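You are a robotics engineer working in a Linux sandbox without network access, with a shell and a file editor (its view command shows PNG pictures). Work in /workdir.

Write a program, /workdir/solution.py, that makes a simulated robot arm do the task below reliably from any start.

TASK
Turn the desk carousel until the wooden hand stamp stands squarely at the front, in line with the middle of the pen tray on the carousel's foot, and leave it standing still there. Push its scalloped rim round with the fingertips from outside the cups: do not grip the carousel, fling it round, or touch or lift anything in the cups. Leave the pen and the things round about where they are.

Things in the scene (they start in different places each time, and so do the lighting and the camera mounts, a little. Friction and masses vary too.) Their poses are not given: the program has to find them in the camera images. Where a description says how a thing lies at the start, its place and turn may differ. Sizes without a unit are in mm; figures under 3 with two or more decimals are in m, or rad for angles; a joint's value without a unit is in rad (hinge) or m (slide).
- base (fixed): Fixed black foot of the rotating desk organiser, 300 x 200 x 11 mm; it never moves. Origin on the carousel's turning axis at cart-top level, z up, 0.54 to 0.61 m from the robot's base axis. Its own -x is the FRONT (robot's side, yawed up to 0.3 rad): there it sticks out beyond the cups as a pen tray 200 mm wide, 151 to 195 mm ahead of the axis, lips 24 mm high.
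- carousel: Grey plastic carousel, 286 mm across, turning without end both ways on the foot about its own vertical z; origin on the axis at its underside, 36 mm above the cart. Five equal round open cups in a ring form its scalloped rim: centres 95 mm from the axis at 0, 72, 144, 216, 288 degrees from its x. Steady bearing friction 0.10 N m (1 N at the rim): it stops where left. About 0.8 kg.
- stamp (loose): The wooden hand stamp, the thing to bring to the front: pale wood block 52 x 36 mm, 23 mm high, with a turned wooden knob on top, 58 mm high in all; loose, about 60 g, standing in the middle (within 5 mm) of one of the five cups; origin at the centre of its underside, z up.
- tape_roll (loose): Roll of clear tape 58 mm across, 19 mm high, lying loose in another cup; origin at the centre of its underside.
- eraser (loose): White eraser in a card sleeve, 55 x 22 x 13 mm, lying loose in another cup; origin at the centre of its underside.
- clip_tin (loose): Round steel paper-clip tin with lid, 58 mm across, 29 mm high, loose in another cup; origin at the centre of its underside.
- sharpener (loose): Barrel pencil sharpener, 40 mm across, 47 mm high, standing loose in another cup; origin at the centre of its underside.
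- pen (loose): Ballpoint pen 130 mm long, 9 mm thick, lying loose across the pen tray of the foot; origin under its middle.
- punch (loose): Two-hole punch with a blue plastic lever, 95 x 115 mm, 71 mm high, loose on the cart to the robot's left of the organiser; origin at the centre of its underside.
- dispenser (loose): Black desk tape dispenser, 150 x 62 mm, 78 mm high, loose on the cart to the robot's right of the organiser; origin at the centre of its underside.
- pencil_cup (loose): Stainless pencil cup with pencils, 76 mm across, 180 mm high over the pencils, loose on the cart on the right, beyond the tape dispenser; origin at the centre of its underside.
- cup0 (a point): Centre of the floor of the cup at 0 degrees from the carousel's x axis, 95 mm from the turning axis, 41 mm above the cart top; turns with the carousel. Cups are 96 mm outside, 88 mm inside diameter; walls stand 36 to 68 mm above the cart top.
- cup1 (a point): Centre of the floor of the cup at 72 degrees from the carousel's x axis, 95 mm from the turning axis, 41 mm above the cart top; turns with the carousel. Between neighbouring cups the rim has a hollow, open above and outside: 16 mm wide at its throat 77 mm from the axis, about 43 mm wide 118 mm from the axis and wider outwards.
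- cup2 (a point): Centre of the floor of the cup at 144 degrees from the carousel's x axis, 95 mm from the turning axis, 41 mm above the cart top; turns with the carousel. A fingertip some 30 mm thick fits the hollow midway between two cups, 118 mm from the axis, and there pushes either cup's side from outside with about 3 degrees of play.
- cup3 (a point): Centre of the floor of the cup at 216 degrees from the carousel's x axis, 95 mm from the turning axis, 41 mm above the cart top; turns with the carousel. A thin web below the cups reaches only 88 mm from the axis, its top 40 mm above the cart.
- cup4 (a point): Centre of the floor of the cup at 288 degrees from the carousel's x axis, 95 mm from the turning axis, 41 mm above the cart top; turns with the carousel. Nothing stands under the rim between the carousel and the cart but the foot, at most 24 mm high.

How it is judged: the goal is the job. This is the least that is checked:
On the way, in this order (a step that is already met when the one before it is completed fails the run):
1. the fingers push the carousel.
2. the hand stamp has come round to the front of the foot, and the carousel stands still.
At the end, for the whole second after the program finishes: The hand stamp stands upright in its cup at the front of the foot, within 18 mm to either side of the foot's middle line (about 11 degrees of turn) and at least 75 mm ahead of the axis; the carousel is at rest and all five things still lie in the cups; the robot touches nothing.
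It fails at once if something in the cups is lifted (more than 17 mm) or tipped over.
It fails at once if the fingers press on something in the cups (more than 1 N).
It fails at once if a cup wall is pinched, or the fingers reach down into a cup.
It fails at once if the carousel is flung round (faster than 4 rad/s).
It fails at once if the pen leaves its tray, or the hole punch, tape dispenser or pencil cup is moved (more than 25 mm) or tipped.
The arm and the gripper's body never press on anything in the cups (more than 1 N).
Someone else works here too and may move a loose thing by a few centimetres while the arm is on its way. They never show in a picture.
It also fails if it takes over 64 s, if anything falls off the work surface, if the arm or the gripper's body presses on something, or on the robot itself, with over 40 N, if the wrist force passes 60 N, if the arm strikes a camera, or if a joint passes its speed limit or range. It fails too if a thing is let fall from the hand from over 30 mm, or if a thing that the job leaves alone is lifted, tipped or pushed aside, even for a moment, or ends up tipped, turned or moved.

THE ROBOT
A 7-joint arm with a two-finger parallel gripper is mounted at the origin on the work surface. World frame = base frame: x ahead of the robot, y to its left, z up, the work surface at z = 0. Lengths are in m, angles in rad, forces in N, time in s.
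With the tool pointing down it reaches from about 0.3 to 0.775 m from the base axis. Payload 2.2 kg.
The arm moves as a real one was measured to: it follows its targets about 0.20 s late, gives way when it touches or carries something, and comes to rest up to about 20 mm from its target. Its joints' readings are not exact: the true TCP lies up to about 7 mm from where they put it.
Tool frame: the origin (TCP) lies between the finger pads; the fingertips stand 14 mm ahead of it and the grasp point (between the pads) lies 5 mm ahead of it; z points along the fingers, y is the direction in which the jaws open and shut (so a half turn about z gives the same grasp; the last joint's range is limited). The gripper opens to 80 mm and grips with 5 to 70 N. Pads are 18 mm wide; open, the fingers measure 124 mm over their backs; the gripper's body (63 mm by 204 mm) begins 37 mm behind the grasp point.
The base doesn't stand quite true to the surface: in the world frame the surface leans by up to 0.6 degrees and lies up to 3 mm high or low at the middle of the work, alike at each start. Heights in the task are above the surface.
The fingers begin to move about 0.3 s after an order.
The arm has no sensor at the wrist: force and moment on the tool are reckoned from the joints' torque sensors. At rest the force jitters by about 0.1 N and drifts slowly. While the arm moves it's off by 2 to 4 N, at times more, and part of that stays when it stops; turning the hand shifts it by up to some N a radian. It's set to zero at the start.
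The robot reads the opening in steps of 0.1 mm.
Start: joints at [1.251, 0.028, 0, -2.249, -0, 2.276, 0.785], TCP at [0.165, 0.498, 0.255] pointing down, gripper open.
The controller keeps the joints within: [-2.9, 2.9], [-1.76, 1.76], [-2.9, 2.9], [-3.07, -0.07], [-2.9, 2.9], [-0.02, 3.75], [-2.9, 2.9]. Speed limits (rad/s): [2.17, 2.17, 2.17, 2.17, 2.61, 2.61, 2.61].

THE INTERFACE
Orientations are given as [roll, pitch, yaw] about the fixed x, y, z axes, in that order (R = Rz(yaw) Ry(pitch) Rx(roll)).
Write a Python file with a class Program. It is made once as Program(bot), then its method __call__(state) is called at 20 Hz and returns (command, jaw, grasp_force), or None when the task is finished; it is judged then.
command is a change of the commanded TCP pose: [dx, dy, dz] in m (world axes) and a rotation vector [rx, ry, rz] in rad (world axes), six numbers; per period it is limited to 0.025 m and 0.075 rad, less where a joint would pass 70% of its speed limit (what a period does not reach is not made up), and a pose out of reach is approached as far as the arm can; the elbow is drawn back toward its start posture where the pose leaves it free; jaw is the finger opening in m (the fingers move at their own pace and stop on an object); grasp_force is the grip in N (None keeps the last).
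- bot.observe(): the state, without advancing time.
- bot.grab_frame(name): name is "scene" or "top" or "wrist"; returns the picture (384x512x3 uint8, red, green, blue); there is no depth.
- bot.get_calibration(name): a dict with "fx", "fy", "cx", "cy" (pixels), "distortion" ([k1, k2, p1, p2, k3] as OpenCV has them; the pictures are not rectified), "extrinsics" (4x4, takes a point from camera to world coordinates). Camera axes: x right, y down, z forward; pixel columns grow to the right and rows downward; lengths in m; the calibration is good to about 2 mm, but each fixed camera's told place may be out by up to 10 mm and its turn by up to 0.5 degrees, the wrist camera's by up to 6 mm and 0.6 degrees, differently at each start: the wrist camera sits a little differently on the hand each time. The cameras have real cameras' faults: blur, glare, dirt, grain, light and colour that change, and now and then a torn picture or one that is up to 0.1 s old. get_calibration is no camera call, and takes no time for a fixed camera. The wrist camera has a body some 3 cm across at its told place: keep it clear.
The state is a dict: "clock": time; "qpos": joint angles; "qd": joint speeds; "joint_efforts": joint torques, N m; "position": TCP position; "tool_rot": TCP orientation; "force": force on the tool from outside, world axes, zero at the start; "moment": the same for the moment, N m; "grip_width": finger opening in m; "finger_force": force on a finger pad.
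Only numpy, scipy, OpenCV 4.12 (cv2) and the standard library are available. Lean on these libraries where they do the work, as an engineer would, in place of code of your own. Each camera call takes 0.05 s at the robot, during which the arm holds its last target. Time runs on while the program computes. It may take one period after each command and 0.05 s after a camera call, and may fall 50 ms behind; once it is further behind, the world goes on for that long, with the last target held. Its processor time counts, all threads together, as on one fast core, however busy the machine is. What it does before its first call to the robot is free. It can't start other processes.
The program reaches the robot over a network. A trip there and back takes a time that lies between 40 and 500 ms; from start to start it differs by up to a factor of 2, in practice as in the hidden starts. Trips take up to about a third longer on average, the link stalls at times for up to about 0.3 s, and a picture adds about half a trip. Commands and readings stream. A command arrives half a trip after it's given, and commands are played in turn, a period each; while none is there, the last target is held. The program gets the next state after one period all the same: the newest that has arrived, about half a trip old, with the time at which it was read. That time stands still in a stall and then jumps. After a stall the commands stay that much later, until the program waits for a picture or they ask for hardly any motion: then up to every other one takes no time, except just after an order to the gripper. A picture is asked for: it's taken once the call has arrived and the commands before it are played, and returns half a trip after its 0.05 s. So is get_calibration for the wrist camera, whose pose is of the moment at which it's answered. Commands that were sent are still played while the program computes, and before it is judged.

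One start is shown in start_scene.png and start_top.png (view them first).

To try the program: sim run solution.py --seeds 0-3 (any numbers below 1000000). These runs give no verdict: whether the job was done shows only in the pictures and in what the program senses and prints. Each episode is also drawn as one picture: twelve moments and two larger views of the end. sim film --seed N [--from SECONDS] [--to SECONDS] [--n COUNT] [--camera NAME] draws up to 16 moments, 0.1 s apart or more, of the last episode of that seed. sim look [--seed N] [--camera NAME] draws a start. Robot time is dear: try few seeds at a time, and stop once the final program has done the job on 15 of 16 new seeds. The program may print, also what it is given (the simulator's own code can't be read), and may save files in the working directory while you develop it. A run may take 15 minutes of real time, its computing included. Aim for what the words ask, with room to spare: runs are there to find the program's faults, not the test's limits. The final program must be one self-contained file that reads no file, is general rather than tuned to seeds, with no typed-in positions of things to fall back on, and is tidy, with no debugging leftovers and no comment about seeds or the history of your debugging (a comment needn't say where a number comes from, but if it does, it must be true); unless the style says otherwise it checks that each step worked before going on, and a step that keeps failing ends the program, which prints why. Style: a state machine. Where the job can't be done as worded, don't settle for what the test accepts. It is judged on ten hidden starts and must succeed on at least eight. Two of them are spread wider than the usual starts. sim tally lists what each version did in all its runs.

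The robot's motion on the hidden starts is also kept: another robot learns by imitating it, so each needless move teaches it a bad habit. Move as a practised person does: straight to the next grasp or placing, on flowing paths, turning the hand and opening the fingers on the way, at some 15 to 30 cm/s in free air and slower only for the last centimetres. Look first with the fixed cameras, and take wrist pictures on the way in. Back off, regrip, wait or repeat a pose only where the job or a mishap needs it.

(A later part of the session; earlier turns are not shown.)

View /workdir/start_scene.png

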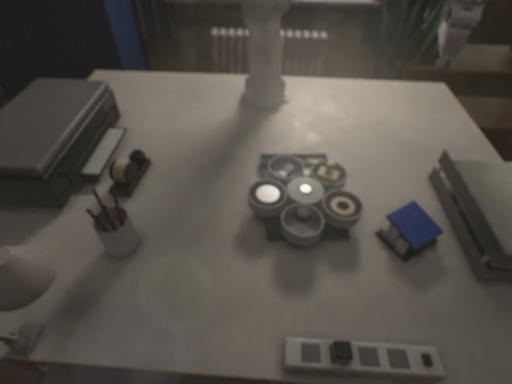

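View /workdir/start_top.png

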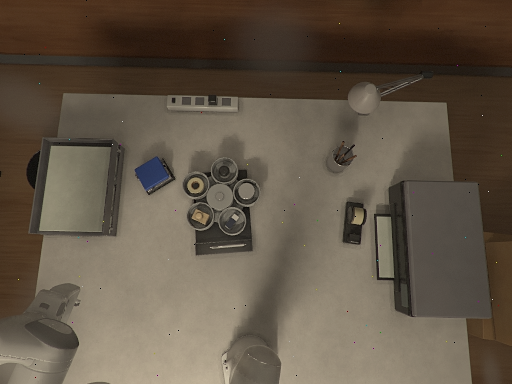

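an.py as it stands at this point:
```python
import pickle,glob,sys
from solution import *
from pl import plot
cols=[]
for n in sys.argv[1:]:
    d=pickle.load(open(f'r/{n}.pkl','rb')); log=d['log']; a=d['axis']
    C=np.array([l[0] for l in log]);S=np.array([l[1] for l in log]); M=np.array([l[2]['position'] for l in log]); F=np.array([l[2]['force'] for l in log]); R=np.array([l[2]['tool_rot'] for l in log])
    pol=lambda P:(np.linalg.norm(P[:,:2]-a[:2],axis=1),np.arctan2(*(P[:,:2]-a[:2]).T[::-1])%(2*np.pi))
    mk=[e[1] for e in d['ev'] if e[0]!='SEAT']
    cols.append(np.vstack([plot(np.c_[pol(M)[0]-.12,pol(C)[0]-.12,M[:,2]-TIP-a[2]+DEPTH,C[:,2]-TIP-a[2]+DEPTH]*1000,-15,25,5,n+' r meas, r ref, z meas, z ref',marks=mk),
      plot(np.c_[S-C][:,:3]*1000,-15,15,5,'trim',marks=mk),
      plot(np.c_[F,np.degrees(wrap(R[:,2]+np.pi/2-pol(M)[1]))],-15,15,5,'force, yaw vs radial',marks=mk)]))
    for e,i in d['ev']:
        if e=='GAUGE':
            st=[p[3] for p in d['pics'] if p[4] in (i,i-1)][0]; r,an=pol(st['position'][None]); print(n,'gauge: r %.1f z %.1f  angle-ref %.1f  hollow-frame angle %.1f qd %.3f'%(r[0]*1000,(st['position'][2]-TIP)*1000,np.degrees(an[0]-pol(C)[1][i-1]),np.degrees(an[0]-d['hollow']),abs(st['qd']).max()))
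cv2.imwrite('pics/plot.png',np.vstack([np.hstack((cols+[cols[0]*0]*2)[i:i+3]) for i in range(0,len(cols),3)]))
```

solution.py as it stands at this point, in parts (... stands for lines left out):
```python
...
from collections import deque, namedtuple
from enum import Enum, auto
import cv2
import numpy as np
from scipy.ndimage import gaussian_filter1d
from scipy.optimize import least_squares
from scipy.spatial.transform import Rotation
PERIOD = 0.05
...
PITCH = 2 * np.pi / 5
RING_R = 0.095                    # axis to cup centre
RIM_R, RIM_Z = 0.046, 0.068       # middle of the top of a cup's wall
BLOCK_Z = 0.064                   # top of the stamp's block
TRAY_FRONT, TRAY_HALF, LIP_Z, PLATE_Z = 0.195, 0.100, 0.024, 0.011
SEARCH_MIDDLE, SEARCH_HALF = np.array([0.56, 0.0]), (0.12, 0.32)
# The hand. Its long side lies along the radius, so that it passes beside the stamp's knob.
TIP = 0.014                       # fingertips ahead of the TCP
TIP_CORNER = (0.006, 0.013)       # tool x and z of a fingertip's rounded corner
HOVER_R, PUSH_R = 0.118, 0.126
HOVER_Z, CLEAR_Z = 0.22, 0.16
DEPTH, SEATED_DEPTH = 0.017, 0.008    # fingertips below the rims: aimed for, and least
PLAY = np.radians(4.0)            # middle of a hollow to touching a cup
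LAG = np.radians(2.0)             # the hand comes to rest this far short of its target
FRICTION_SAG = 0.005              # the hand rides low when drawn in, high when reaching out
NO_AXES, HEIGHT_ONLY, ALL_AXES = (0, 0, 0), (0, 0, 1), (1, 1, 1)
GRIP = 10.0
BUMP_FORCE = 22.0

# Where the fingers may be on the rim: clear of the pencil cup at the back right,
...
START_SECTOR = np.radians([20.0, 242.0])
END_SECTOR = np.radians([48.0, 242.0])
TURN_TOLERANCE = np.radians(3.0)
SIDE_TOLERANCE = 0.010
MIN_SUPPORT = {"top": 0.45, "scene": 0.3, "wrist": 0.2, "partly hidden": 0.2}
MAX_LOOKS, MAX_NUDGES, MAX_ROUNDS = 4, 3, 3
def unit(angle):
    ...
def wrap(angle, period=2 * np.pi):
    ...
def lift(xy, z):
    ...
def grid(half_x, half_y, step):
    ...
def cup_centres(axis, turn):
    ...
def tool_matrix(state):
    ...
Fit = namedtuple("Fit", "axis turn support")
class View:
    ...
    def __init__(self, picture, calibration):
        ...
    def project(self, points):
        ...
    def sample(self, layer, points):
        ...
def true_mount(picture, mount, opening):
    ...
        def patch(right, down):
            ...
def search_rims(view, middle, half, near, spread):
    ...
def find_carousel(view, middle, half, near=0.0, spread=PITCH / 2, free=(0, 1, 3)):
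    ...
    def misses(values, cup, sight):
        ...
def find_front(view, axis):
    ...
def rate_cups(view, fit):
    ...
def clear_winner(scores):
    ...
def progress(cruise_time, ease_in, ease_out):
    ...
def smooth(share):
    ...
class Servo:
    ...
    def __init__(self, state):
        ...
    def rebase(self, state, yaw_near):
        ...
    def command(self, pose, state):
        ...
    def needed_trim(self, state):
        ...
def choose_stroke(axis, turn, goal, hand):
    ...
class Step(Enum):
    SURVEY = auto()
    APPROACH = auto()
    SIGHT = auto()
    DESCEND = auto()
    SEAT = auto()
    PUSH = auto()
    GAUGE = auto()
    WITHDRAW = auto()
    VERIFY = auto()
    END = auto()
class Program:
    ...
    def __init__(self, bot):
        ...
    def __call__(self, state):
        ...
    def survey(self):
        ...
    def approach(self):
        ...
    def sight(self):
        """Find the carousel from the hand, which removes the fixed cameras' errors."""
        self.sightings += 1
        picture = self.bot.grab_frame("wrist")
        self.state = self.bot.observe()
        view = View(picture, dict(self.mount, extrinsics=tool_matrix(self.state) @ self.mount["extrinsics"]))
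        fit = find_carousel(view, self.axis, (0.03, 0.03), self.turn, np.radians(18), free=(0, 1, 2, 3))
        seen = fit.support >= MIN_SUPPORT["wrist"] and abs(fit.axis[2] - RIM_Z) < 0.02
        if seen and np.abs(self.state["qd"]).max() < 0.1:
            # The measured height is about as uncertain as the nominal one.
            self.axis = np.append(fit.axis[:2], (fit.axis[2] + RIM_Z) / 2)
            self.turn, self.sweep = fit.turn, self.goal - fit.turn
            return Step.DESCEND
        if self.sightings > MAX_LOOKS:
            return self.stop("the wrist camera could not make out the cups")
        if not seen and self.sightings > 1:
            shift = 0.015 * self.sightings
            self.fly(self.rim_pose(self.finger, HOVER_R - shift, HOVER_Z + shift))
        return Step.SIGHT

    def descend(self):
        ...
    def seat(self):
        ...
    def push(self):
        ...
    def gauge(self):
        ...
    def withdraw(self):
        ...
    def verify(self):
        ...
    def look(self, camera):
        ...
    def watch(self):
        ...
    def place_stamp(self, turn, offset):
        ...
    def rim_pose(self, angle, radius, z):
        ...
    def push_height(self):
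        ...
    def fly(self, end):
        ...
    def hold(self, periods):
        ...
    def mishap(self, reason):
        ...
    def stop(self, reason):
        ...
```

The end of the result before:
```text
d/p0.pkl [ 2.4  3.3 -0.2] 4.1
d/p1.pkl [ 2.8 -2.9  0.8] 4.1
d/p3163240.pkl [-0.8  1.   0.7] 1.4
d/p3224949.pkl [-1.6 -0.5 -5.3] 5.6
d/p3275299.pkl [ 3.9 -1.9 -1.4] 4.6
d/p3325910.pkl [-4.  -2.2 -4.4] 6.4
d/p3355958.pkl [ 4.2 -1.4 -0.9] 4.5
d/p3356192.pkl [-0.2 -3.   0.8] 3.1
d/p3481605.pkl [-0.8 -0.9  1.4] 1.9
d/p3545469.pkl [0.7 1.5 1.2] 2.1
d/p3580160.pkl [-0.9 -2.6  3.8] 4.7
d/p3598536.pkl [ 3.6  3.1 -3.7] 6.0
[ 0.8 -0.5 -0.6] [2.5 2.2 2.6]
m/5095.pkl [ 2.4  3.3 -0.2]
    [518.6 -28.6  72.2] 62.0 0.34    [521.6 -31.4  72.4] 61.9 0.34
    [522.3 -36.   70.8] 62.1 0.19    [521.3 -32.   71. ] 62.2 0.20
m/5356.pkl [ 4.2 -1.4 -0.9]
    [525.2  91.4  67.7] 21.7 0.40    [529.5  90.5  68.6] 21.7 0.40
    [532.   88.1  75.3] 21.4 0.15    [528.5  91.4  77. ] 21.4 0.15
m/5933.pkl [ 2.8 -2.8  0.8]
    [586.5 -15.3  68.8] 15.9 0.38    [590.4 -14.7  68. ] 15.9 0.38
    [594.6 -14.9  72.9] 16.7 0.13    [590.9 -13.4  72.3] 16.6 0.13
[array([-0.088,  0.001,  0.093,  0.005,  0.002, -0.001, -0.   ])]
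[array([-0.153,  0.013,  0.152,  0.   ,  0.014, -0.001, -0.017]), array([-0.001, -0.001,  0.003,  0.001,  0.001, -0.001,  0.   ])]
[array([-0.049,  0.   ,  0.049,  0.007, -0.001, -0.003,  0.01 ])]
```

```bash
cd /workdir; python3 - <<'E'
s=open('solution.py').read()
def rep(a,b):
    global s
    assert s.count(a)==1,a
    s=s.replace(a,b)
rep('''        seen = fit.support >= MIN_SUPPORT["wrist"] and abs(fit.axis[2] - RIM_Z) < 0.02
        if seen and np.abs(self.state["qd"]).max() < 0.1:
''','''        if fit.support >= MIN_SUPPORT["wrist"] and abs(fit.axis[2] - RIM_Z) < 0.02:
''')
rep("if not seen and self.sightings > 1:","if self.sightings > 1:")
open('solution.py','w').write(s)
E
cat solution.py dbg.py > dev.py; sim run dev.py --seeds 1-6 | tee o.txt | grep -vE "qd|DESCEND|SEAT|drawn|WITHDRAW|SURVEY|SIGHT"; python3 an.py $(grep " log " o.txt | awk '{print $2}')
```

View /workdir/pics/plot.png

```text
seed 1: stopped at 13.52 s: the program stopped with an error, or used up its computing time (13.52 s, 0.07 s of it while the program computed)
  peaks (forces smoothed over 0.04 s; joint_speed as a share of its limit): {'wrist_N': 6.21, 'joint_speed': 0.55}
  printed:
    Traceback (most recent call last):
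      File "/workdir/dev.py", line 591, in __call__
        name='%d'%(s.bot.pics[0][2]['extrinsics'][0,3]*1e6); print('log',name)
                   ~~~~~~~~~~~~~~~~^^^^^^^^^^^^^^
    TypeError: 'NoneType' object is not subscriptable
       fit [509.6 -13.4  68. ] -9.1 q0.90
       cups [0.188 0.    0.001 0.    0.   ] [-1.6 -2.7]
       fit [523.2 -27.4  68. ] -9.2 q0.54
       cups [0.164 0.    0.    0.    0.   ] [ 1.4 -3.1]
    1.24 APPROACH turn 350.9 goal 197.5 finger 242.9 sweep -153.4
       fit [521.9 -34.5  71.1] 350.6 q0.51
    6.44 PUSH turn 350.6 goal 197.5 finger 83.5 sweep -153.1
       fit [523.2 -27.4  68. ] 193.5 q0.42
    10.33 GAUGE turn 350.6 goal 197.5 finger 83.5 sweep 4.0
    10.33 PUSH turn 350.6 goal 197.5 finger 99.5 sweep 4.0
       fit [523.2 -27.4  68. ] 198.4 q0.42
    11.99 GAUGE turn 350.6 goal 197.5 finger 99.5 sweep 4.0
       fit [523.2 -27.4  68. ] 198.4 q0.53
       cups [0.174 0.    0.011 0.    0.   ] [5.4 3.9]
    Done: the stamp stands at the front, 2 mm off the middle line.
    13.43 VERIFY turn 198.4 goal 197.0 finger 99.5 sweep 4.0
seed 2: stopped at 12.26 s: the program stopped with an error, or used up its computing time (12.26 s)
  peaks (forces smoothed over 0.04 s; joint_speed as a share of its limit): {'wrist_N': 10.95, 'joint_speed': 0.53}
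  printed:
    Traceback (most recent call last):
      File "/workdir/dev.py", line 591, in __call__
        name='%d'%(s.bot.pics[0][2]['extrinsics'][0,3]*1e6); print('log',name)
                   ~~~~~~~~~~~~~~~~^^^^^^^^^^^^^^
    TypeError: 'NoneType' object is not subscriptable
       fit [535.7  96.6  68. ] 23.0 q0.74
       cups [0.189 0.005 0.    0.007 0.   ] [-3.1  0.4]
       fit [524.6 100.1  68. ] 23.1 q0.61
       cups [0.155 0.025 0.    0.    0.   ] [-3.8 -0.6]
    1.54 APPROACH turn 23.0 goal 183.3 finger 59.0 sweep 160.3
       fit [529.8  92.6  69.3] 21.7 q0.47
    6.35 PUSH turn 21.7 goal 183.3 finger 225.3 sweep 161.6
       fit [524.6 100.1  68. ] 181.4 q0.49
    10.54 GAUGE turn 21.7 goal 183.3 finger 225.3 sweep 161.6
       fit [524.6 100.1  68. ] 181.5 q0.55
       cups [0.126 0.002 0.    0.    0.007] [ 7.1 -0.8]
    Done: the stamp stands at the front, 3 mm off the middle line.
    12.08 VERIFY turn 181.5 goal 183.6 finger 225.3 sweep 161.6
seed 3: stopped at 9.66 s: the program stopped with an error, or used up its computing time (9.66 s, 0.05 s of it while the program computed)
  peaks (forces smoothed over 0.04 s; joint_speed as a share of its limit): {'wrist_N': 3.09, 'joint_speed': 0.52}
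  printed:
    Traceback (most recent call last):
      File "/workdir/dev.py", line 591, in __call__
        name='%d'%(s.bot.pics[0][2]['extrinsics'][0,3]*1e6); print('log',name)
                   ~~~~~~~~~~~~~~~~^^^^^^^^^^^^^^
    TypeError: 'NoneType' object is not subscriptable
       fit [527.6 100.7  68. ] 24.1 q0.83
       cups [0.    0.19  0.    0.    0.001] [2.  0.3]
       fit [528.9 107.   68. ] 24.1 q0.53
       cups [0.    0.155 0.    0.    0.003] [ 5.3 -1.7]
    1.12 APPROACH turn 96.1 goal 183.4 finger 132.1 sweep 87.4
       fit [531.9 103.5  71.9] 95.1 q0.41
    5.27 PUSH turn 95.1 goal 183.4 finger 225.4 sweep 88.3
       fit [528.9 107.   68. ] 184.7 q0.47
    8.11 GAUGE turn 95.1 goal 183.4 finger 225.4 sweep 88.3
       fit [528.9 107.   68. ] 184.6 q0.54
       cups [0.154 0.    0.    0.004 0.   ] [2.6 5.8]
    Done: the stamp stands at the front, 2 mm off the middle line.
    9.57 VERIFY turn 184.6 goal 185.5 finger 225.4 sweep 88.3
seed 4: stopped at 9.70 s: the program stopped with an error, or used up its computing time (9.7 s, 0.06 s of it while the program computed)
  peaks (forces smoothed over 0.04 s; joint_speed as a share of its limit): {'wrist_N': 3.36, 'joint_speed': 0.52}
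  printed:
    Traceback (most recent call last):
      File "/workdir/dev.py", line 591, in __call__
        name='%d'%(s.bot.pics[0][2]['extrinsics'][0,3]*1e6); print('log',name)
                   ~~~~~~~~~~~~~~~~^^^^^^^^^^^^^^
    TypeError: 'NoneType' object is not subscriptable
       fit [502.  64.  68.] 22.8 q0.76
       cups [0.    0.192 0.    0.    0.002] [ 1.2 -0.3]
       fit [496.6  64.8  68. ] 23.0 q0.42
       cups [0.    0.159 0.    0.    0.008] [3.9 0.3]
    0.93 APPROACH turn 94.8 goal 178.5 finger 130.8 sweep 83.8
       fit [514.5  60.8  72.2] 94.6 q0.38
    5.31 PUSH turn 94.6 goal 178.5 finger 220.5 sweep 84.0
       fit [496.6  64.8  68. ] 180.6 q0.40
    8.18 GAUGE turn 94.6 goal 178.5 finger 220.5 sweep 84.0
       fit [496.6  64.8  68. ] 180.6 q0.45
       cups [0.102 0.    0.    0.002 0.   ] [-0.5  5. ]
    Done: the stamp stands at the front, 0 mm off the middle line.
    9.62 VERIFY turn 180.6 goal 180.8 finger 220.5 sweep 84.0
seed 5: stopped at 10.06 s: the program stopped with an error, or used up its computing time (10.06 s, 0.11 s of it while the program computed)
  peaks (forces smoothed over 0.04 s; joint_speed as a share of its limit): {'wrist_N': 1.9, 'joint_speed': 0.34}
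  printed:
    Traceback (most recent call last):
      File "/workdir/dev.py", line 591, in __call__
        name='%d'%(s.bot.pics[0][2]['extrinsics'][0,3]*1e6); print('log',name)
                   ~~~~~~~~~~~~~~~~^^^^^^^^^^^^^^
    TypeError: 'NoneType' object is not subscriptable
       fit [563.7 166.   68. ] 14.1 q0.69
       cups [0.   0.   0.   0.19 0.  ] [-1.8  3.7]
       fit [562.9 164.5  68. ] 14.4 q0.55
       cups [0.    0.    0.    0.152 0.004] [1.8 3.2]
    1.52 APPROACH turn 230.1 goal 174.3 finger 122.1 sweep -55.9
       fit [569.9 164.4  72.2] 229.1 q0.43
    5.87 PUSH turn 229.1 goal 174.3 finger 60.3 sweep -54.9
       fit [562.9 164.5  68. ] 175.6 q0.46
    8.34 GAUGE turn 229.1 goal 174.3 finger 60.3 sweep -54.9
       fit [562.9 164.5  68. ] 175.5 q0.55
       cups [0.147 0.002 0.    0.    0.   ] [-0.   3.8]
    Done: the stamp stands at the front, 2 mm off the middle line.
    9.95 VERIFY turn 175.5 goal 174.3 finger 60.3 sweep -54.9
seed 6: stopped at 11.20 s: the program stopped with an error, or used up its computing time (11.2 s, 0.05 s of it while the program computed)
  peaks (forces smoothed over 0.04 s; joint_speed as a share of its limit): {'wrist_N': 4.32, 'joint_speed': 0.49}
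  printed:
    Traceback (most recent call last):
      File "/workdir/dev.py", line 591, in __call__
        name='%d'%(s.bot.pics[0][2]['extrinsics'][0,3]*1e6); print('log',name)
                   ~~~~~~~~~~~~~~~~^^^^^^^^^^^^^^
    TypeError: 'NoneType' object is not subscriptable
       fit [615.6  38.4  68. ] 22.3 q0.80
       cups [0.    0.    0.    0.    0.192] [-2.  -2.6]
       fit [619.6  41.9  68. ] 22.0 q0.66
       cups [0.    0.009 0.    0.001 0.142] [-2.9 -3.1]
    1.27 APPROACH turn 310.3 goal 177.7 finger 202.3 sweep -132.6
       fit [623.7  33.7  73. ] 309.5 q0.39
    6.05 PUSH turn 309.5 goal 177.7 finger 63.7 sweep -131.7
       fit [619.6  41.9  68. ] 175.8 q0.44
    9.58 GAUGE turn 309.5 goal 177.7 finger 63.7 sweep -131.7
       fit [619.6  41.9  68. ] 175.1 q0.55
       cups [0.153 0.    0.003 0.    0.   ] [ 1.6 -0.4]
    Done: the stamp stands at the front, 1 mm off the middle line.
    11.12 VERIFY turn 175.1 goal 175.7 finger 63.7 sweep -131.7
6 run
Traceback (most recent call last):
  File "/workdir/an.py", line 16, in <module>
    cv2.imwrite('pics/plot.png',np.vstack([np.hstack((cols+[cols[0]*0]*2)[i:i+3]) for i in range(0,len(cols),3)]))
                                ~~~~~~~~~^^^^^^^^^^^^^^^^^^^^^^^^^^^^^^^^^^^^^^^^^^^^^^^^^^^^^^^^^^^^^^^^^^^^^^^^
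ValueError: need at least one array to concatenate
```

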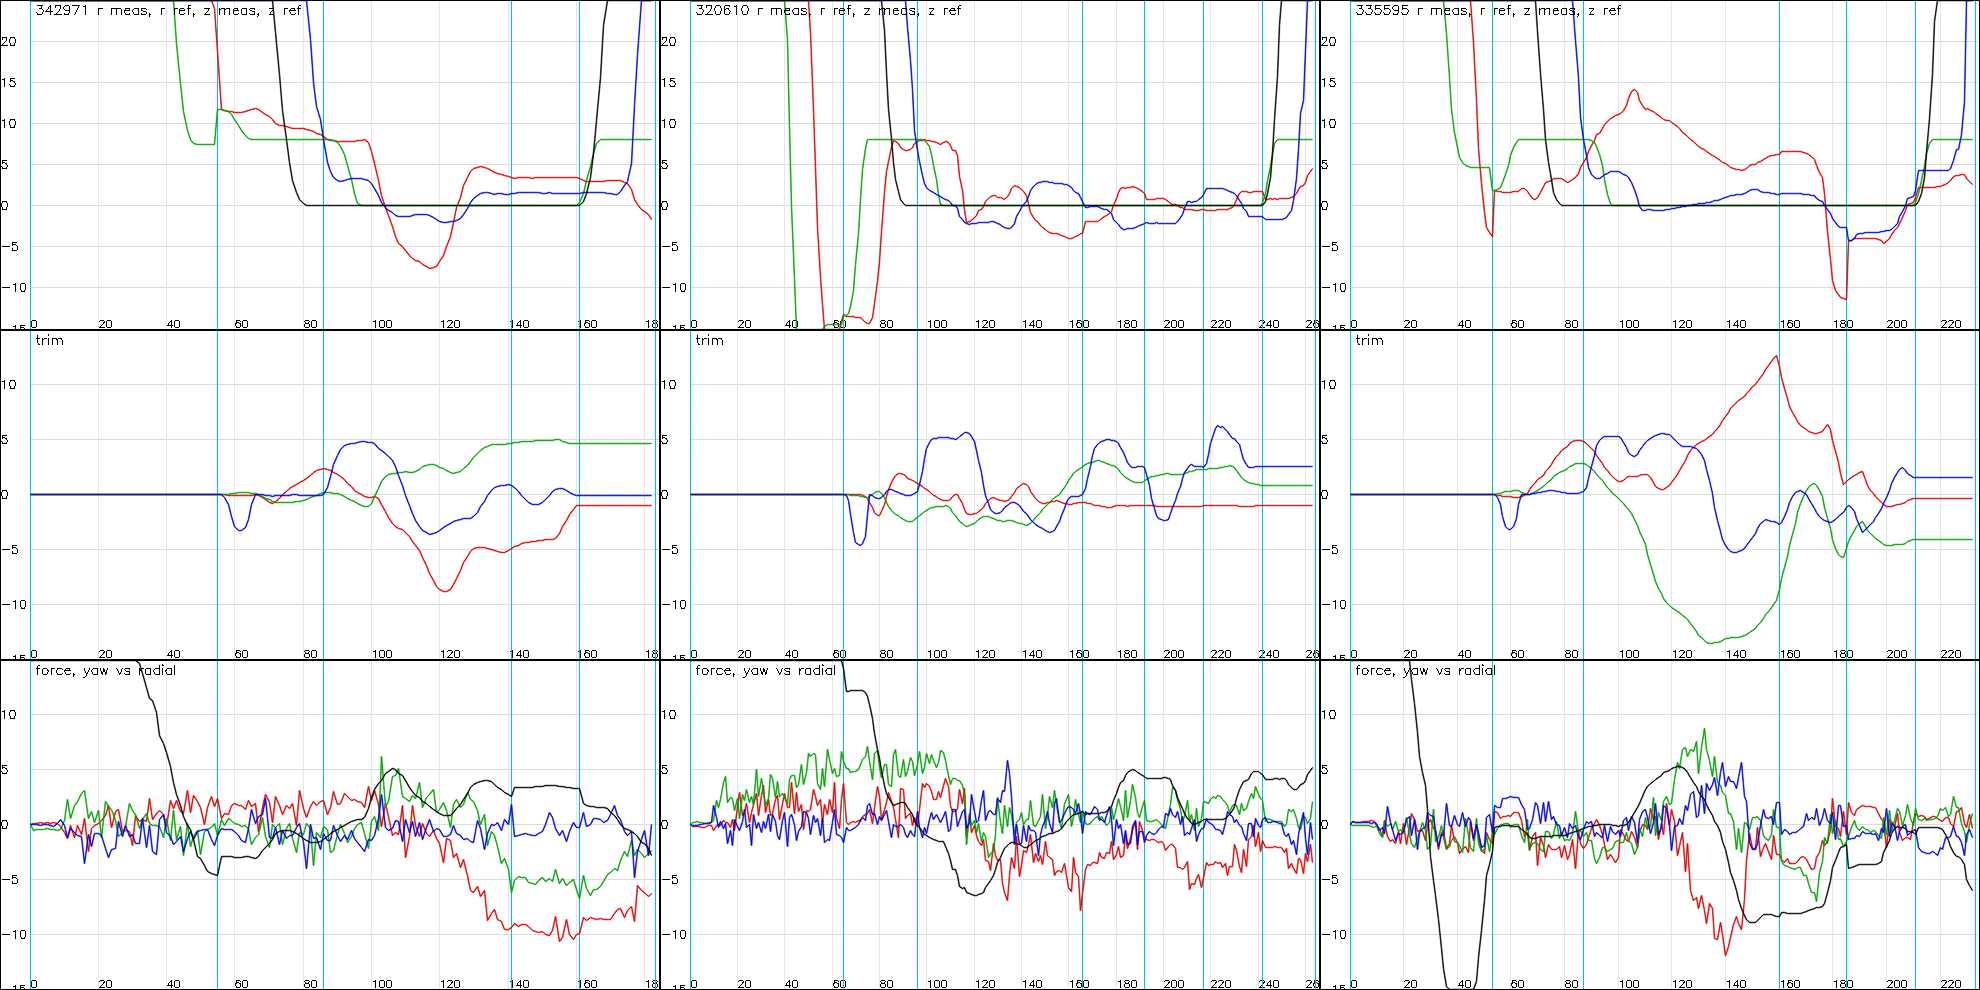

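```bash
cd /workdir; sed -i "s/s.bot.pics\[0\]\[2\]/s.bot.pics[1][2]/" dbg.py; python3 - <<'E'
s=open('solution.py').read()
def rep(a,b):
    global s
    assert s.count(a)==1,a
    s=s.replace(a,b)
rep("LAG = np.radians(2.0)","LAG = np.radians(1.2)")
rep('''            # The measured height is about as uncertain as the nominal one.
            self.axis = np.append(fit.axis[:2], (fit.axis[2] + RIM_Z) / 2)''','''            # One picture gives height less surely than place, so lean toward the nominal one.
            self.axis = np.append(fit.axis[:2], 0.7 * fit.axis[2] + 0.3 * RIM_Z)''')
open('solution.py','w').write(s)
E
cat solution.py dbg.py > dev.py; (sim run dev.py --seeds 2; sim run dev.py --seeds 7-11) | tee o.txt | grep -E "seed|peaks|GAUGE|Done|Stop|Back|APPR|log|Error"|grep -v drawn; python3 an.py $(grep " log " o.txt | awk '{print $2}'); sim film --seed 2 --from 6 --to 10.5 --n 12 --camera wrist
```

View /workdir/pics/plot.png

```text
seed 2: ran (13.87 s, 0.11 s of it while the program computed)
  peaks (forces smoothed over 0.04 s; joint_speed as a share of its limit): {'wrist_N': 12.95, 'joint_speed': 0.54}
    1.73 APPROACH turn 23.0 goal 183.3 finger 59.0 sweep 160.3
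    10.79 GAUGE turn 21.6 goal 183.3 finger 224.5 sweep 161.7
    Done: the stamp stands at the front, 4 mm off the middle line.
    log 335595
seed 7: ran (11.01 s, 0.07 s of it while the program computed)
  peaks (forces smoothed over 0.04 s; joint_speed as a share of its limit): {'wrist_N': 2.94, 'joint_speed': 0.51}
    1.07 APPROACH turn 76.7 goal 170.3 finger 112.7 sweep 93.6
    8.22 GAUGE turn 75.8 goal 170.3 finger 211.5 sweep 94.5
    Done: the stamp stands at the front, 2 mm off the middle line.
    log 316324
seed 8: ran (11.84 s)
  peaks (forces smoothed over 0.04 s; joint_speed as a share of its limit): {'wrist_N': 3.09, 'joint_speed': 0.5}
    1.02 APPROACH turn 282.3 goal 191.2 finger 174.3 sweep -91.1
    9.04 GAUGE turn 281.8 goal 191.2 finger 78.0 sweep -90.6
    Done: the stamp stands at the front, 2 mm off the middle line.
    log 354546
seed 9: ran (11.63 s, 0.06 s of it while the program computed)
  peaks (forces smoothed over 0.04 s; joint_speed as a share of its limit): {'wrist_N': 3.52, 'joint_speed': 0.48}
    1.39 APPROACH turn 113.6 goal 166.6 finger 149.6 sweep 53.0
    8.72 GAUGE turn 113.1 goal 166.6 finger 207.8 sweep 53.5
    Done: the stamp stands at the front, 3 mm off the middle line.
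    log 335619
seed 10: ran (11.84 s, 0.06 s of it while the program computed)
  peaks (forces smoothed over 0.04 s; joint_speed as a share of its limit): {'wrist_N': 2.75, 'joint_speed': 0.38}
    1.34 APPROACH turn 250.5 goal 168.7 finger 142.5 sweep -81.8
    8.91 GAUGE turn 249.9 goal 168.7 finger 55.5 sweep -81.1
    Done: the stamp stands at the front, 4 mm off the middle line.
    log 359853
seed 11: ran (12.06 s, 0.07 s of it while the program computed)
  peaks (forces smoothed over 0.04 s; joint_speed as a share of its limit): {'wrist_N': 2.9, 'joint_speed': 0.49}
    1.48 APPROACH turn 79.6 goal 175.4 finger 115.6 sweep 95.8
    9.12 GAUGE turn 78.1 goal 175.4 finger 216.6 sweep 97.3
    Done: the stamp stands at the front, 0 mm off the middle line.
    log 327529
335595 gauge: r 127.2 z 53.6  angle-ref -1.3  hollow-frame angle 187.2 qd 0.017
316324 gauge: r 120.6 z 55.4  angle-ref -2.1  hollow-frame angle 173.4 qd 0.015
354546 gauge: r 124.3 z 54.3  angle-ref -0.5  hollow-frame angle 185.5 qd 0.077
335619 gauge: r 124.9 z 55.5  angle-ref -1.1  hollow-frame angle 170.7 qd 0.007
359853 gauge: r 127.1 z 54.7  angle-ref -0.2  hollow-frame angle 163.4 qd 0.058
327529 gauge: r 121.1 z 56.9  angle-ref -2.2  hollow-frame angle 178.4 qd 0.012
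picture: /workdir/pics/part_0_2.png
```

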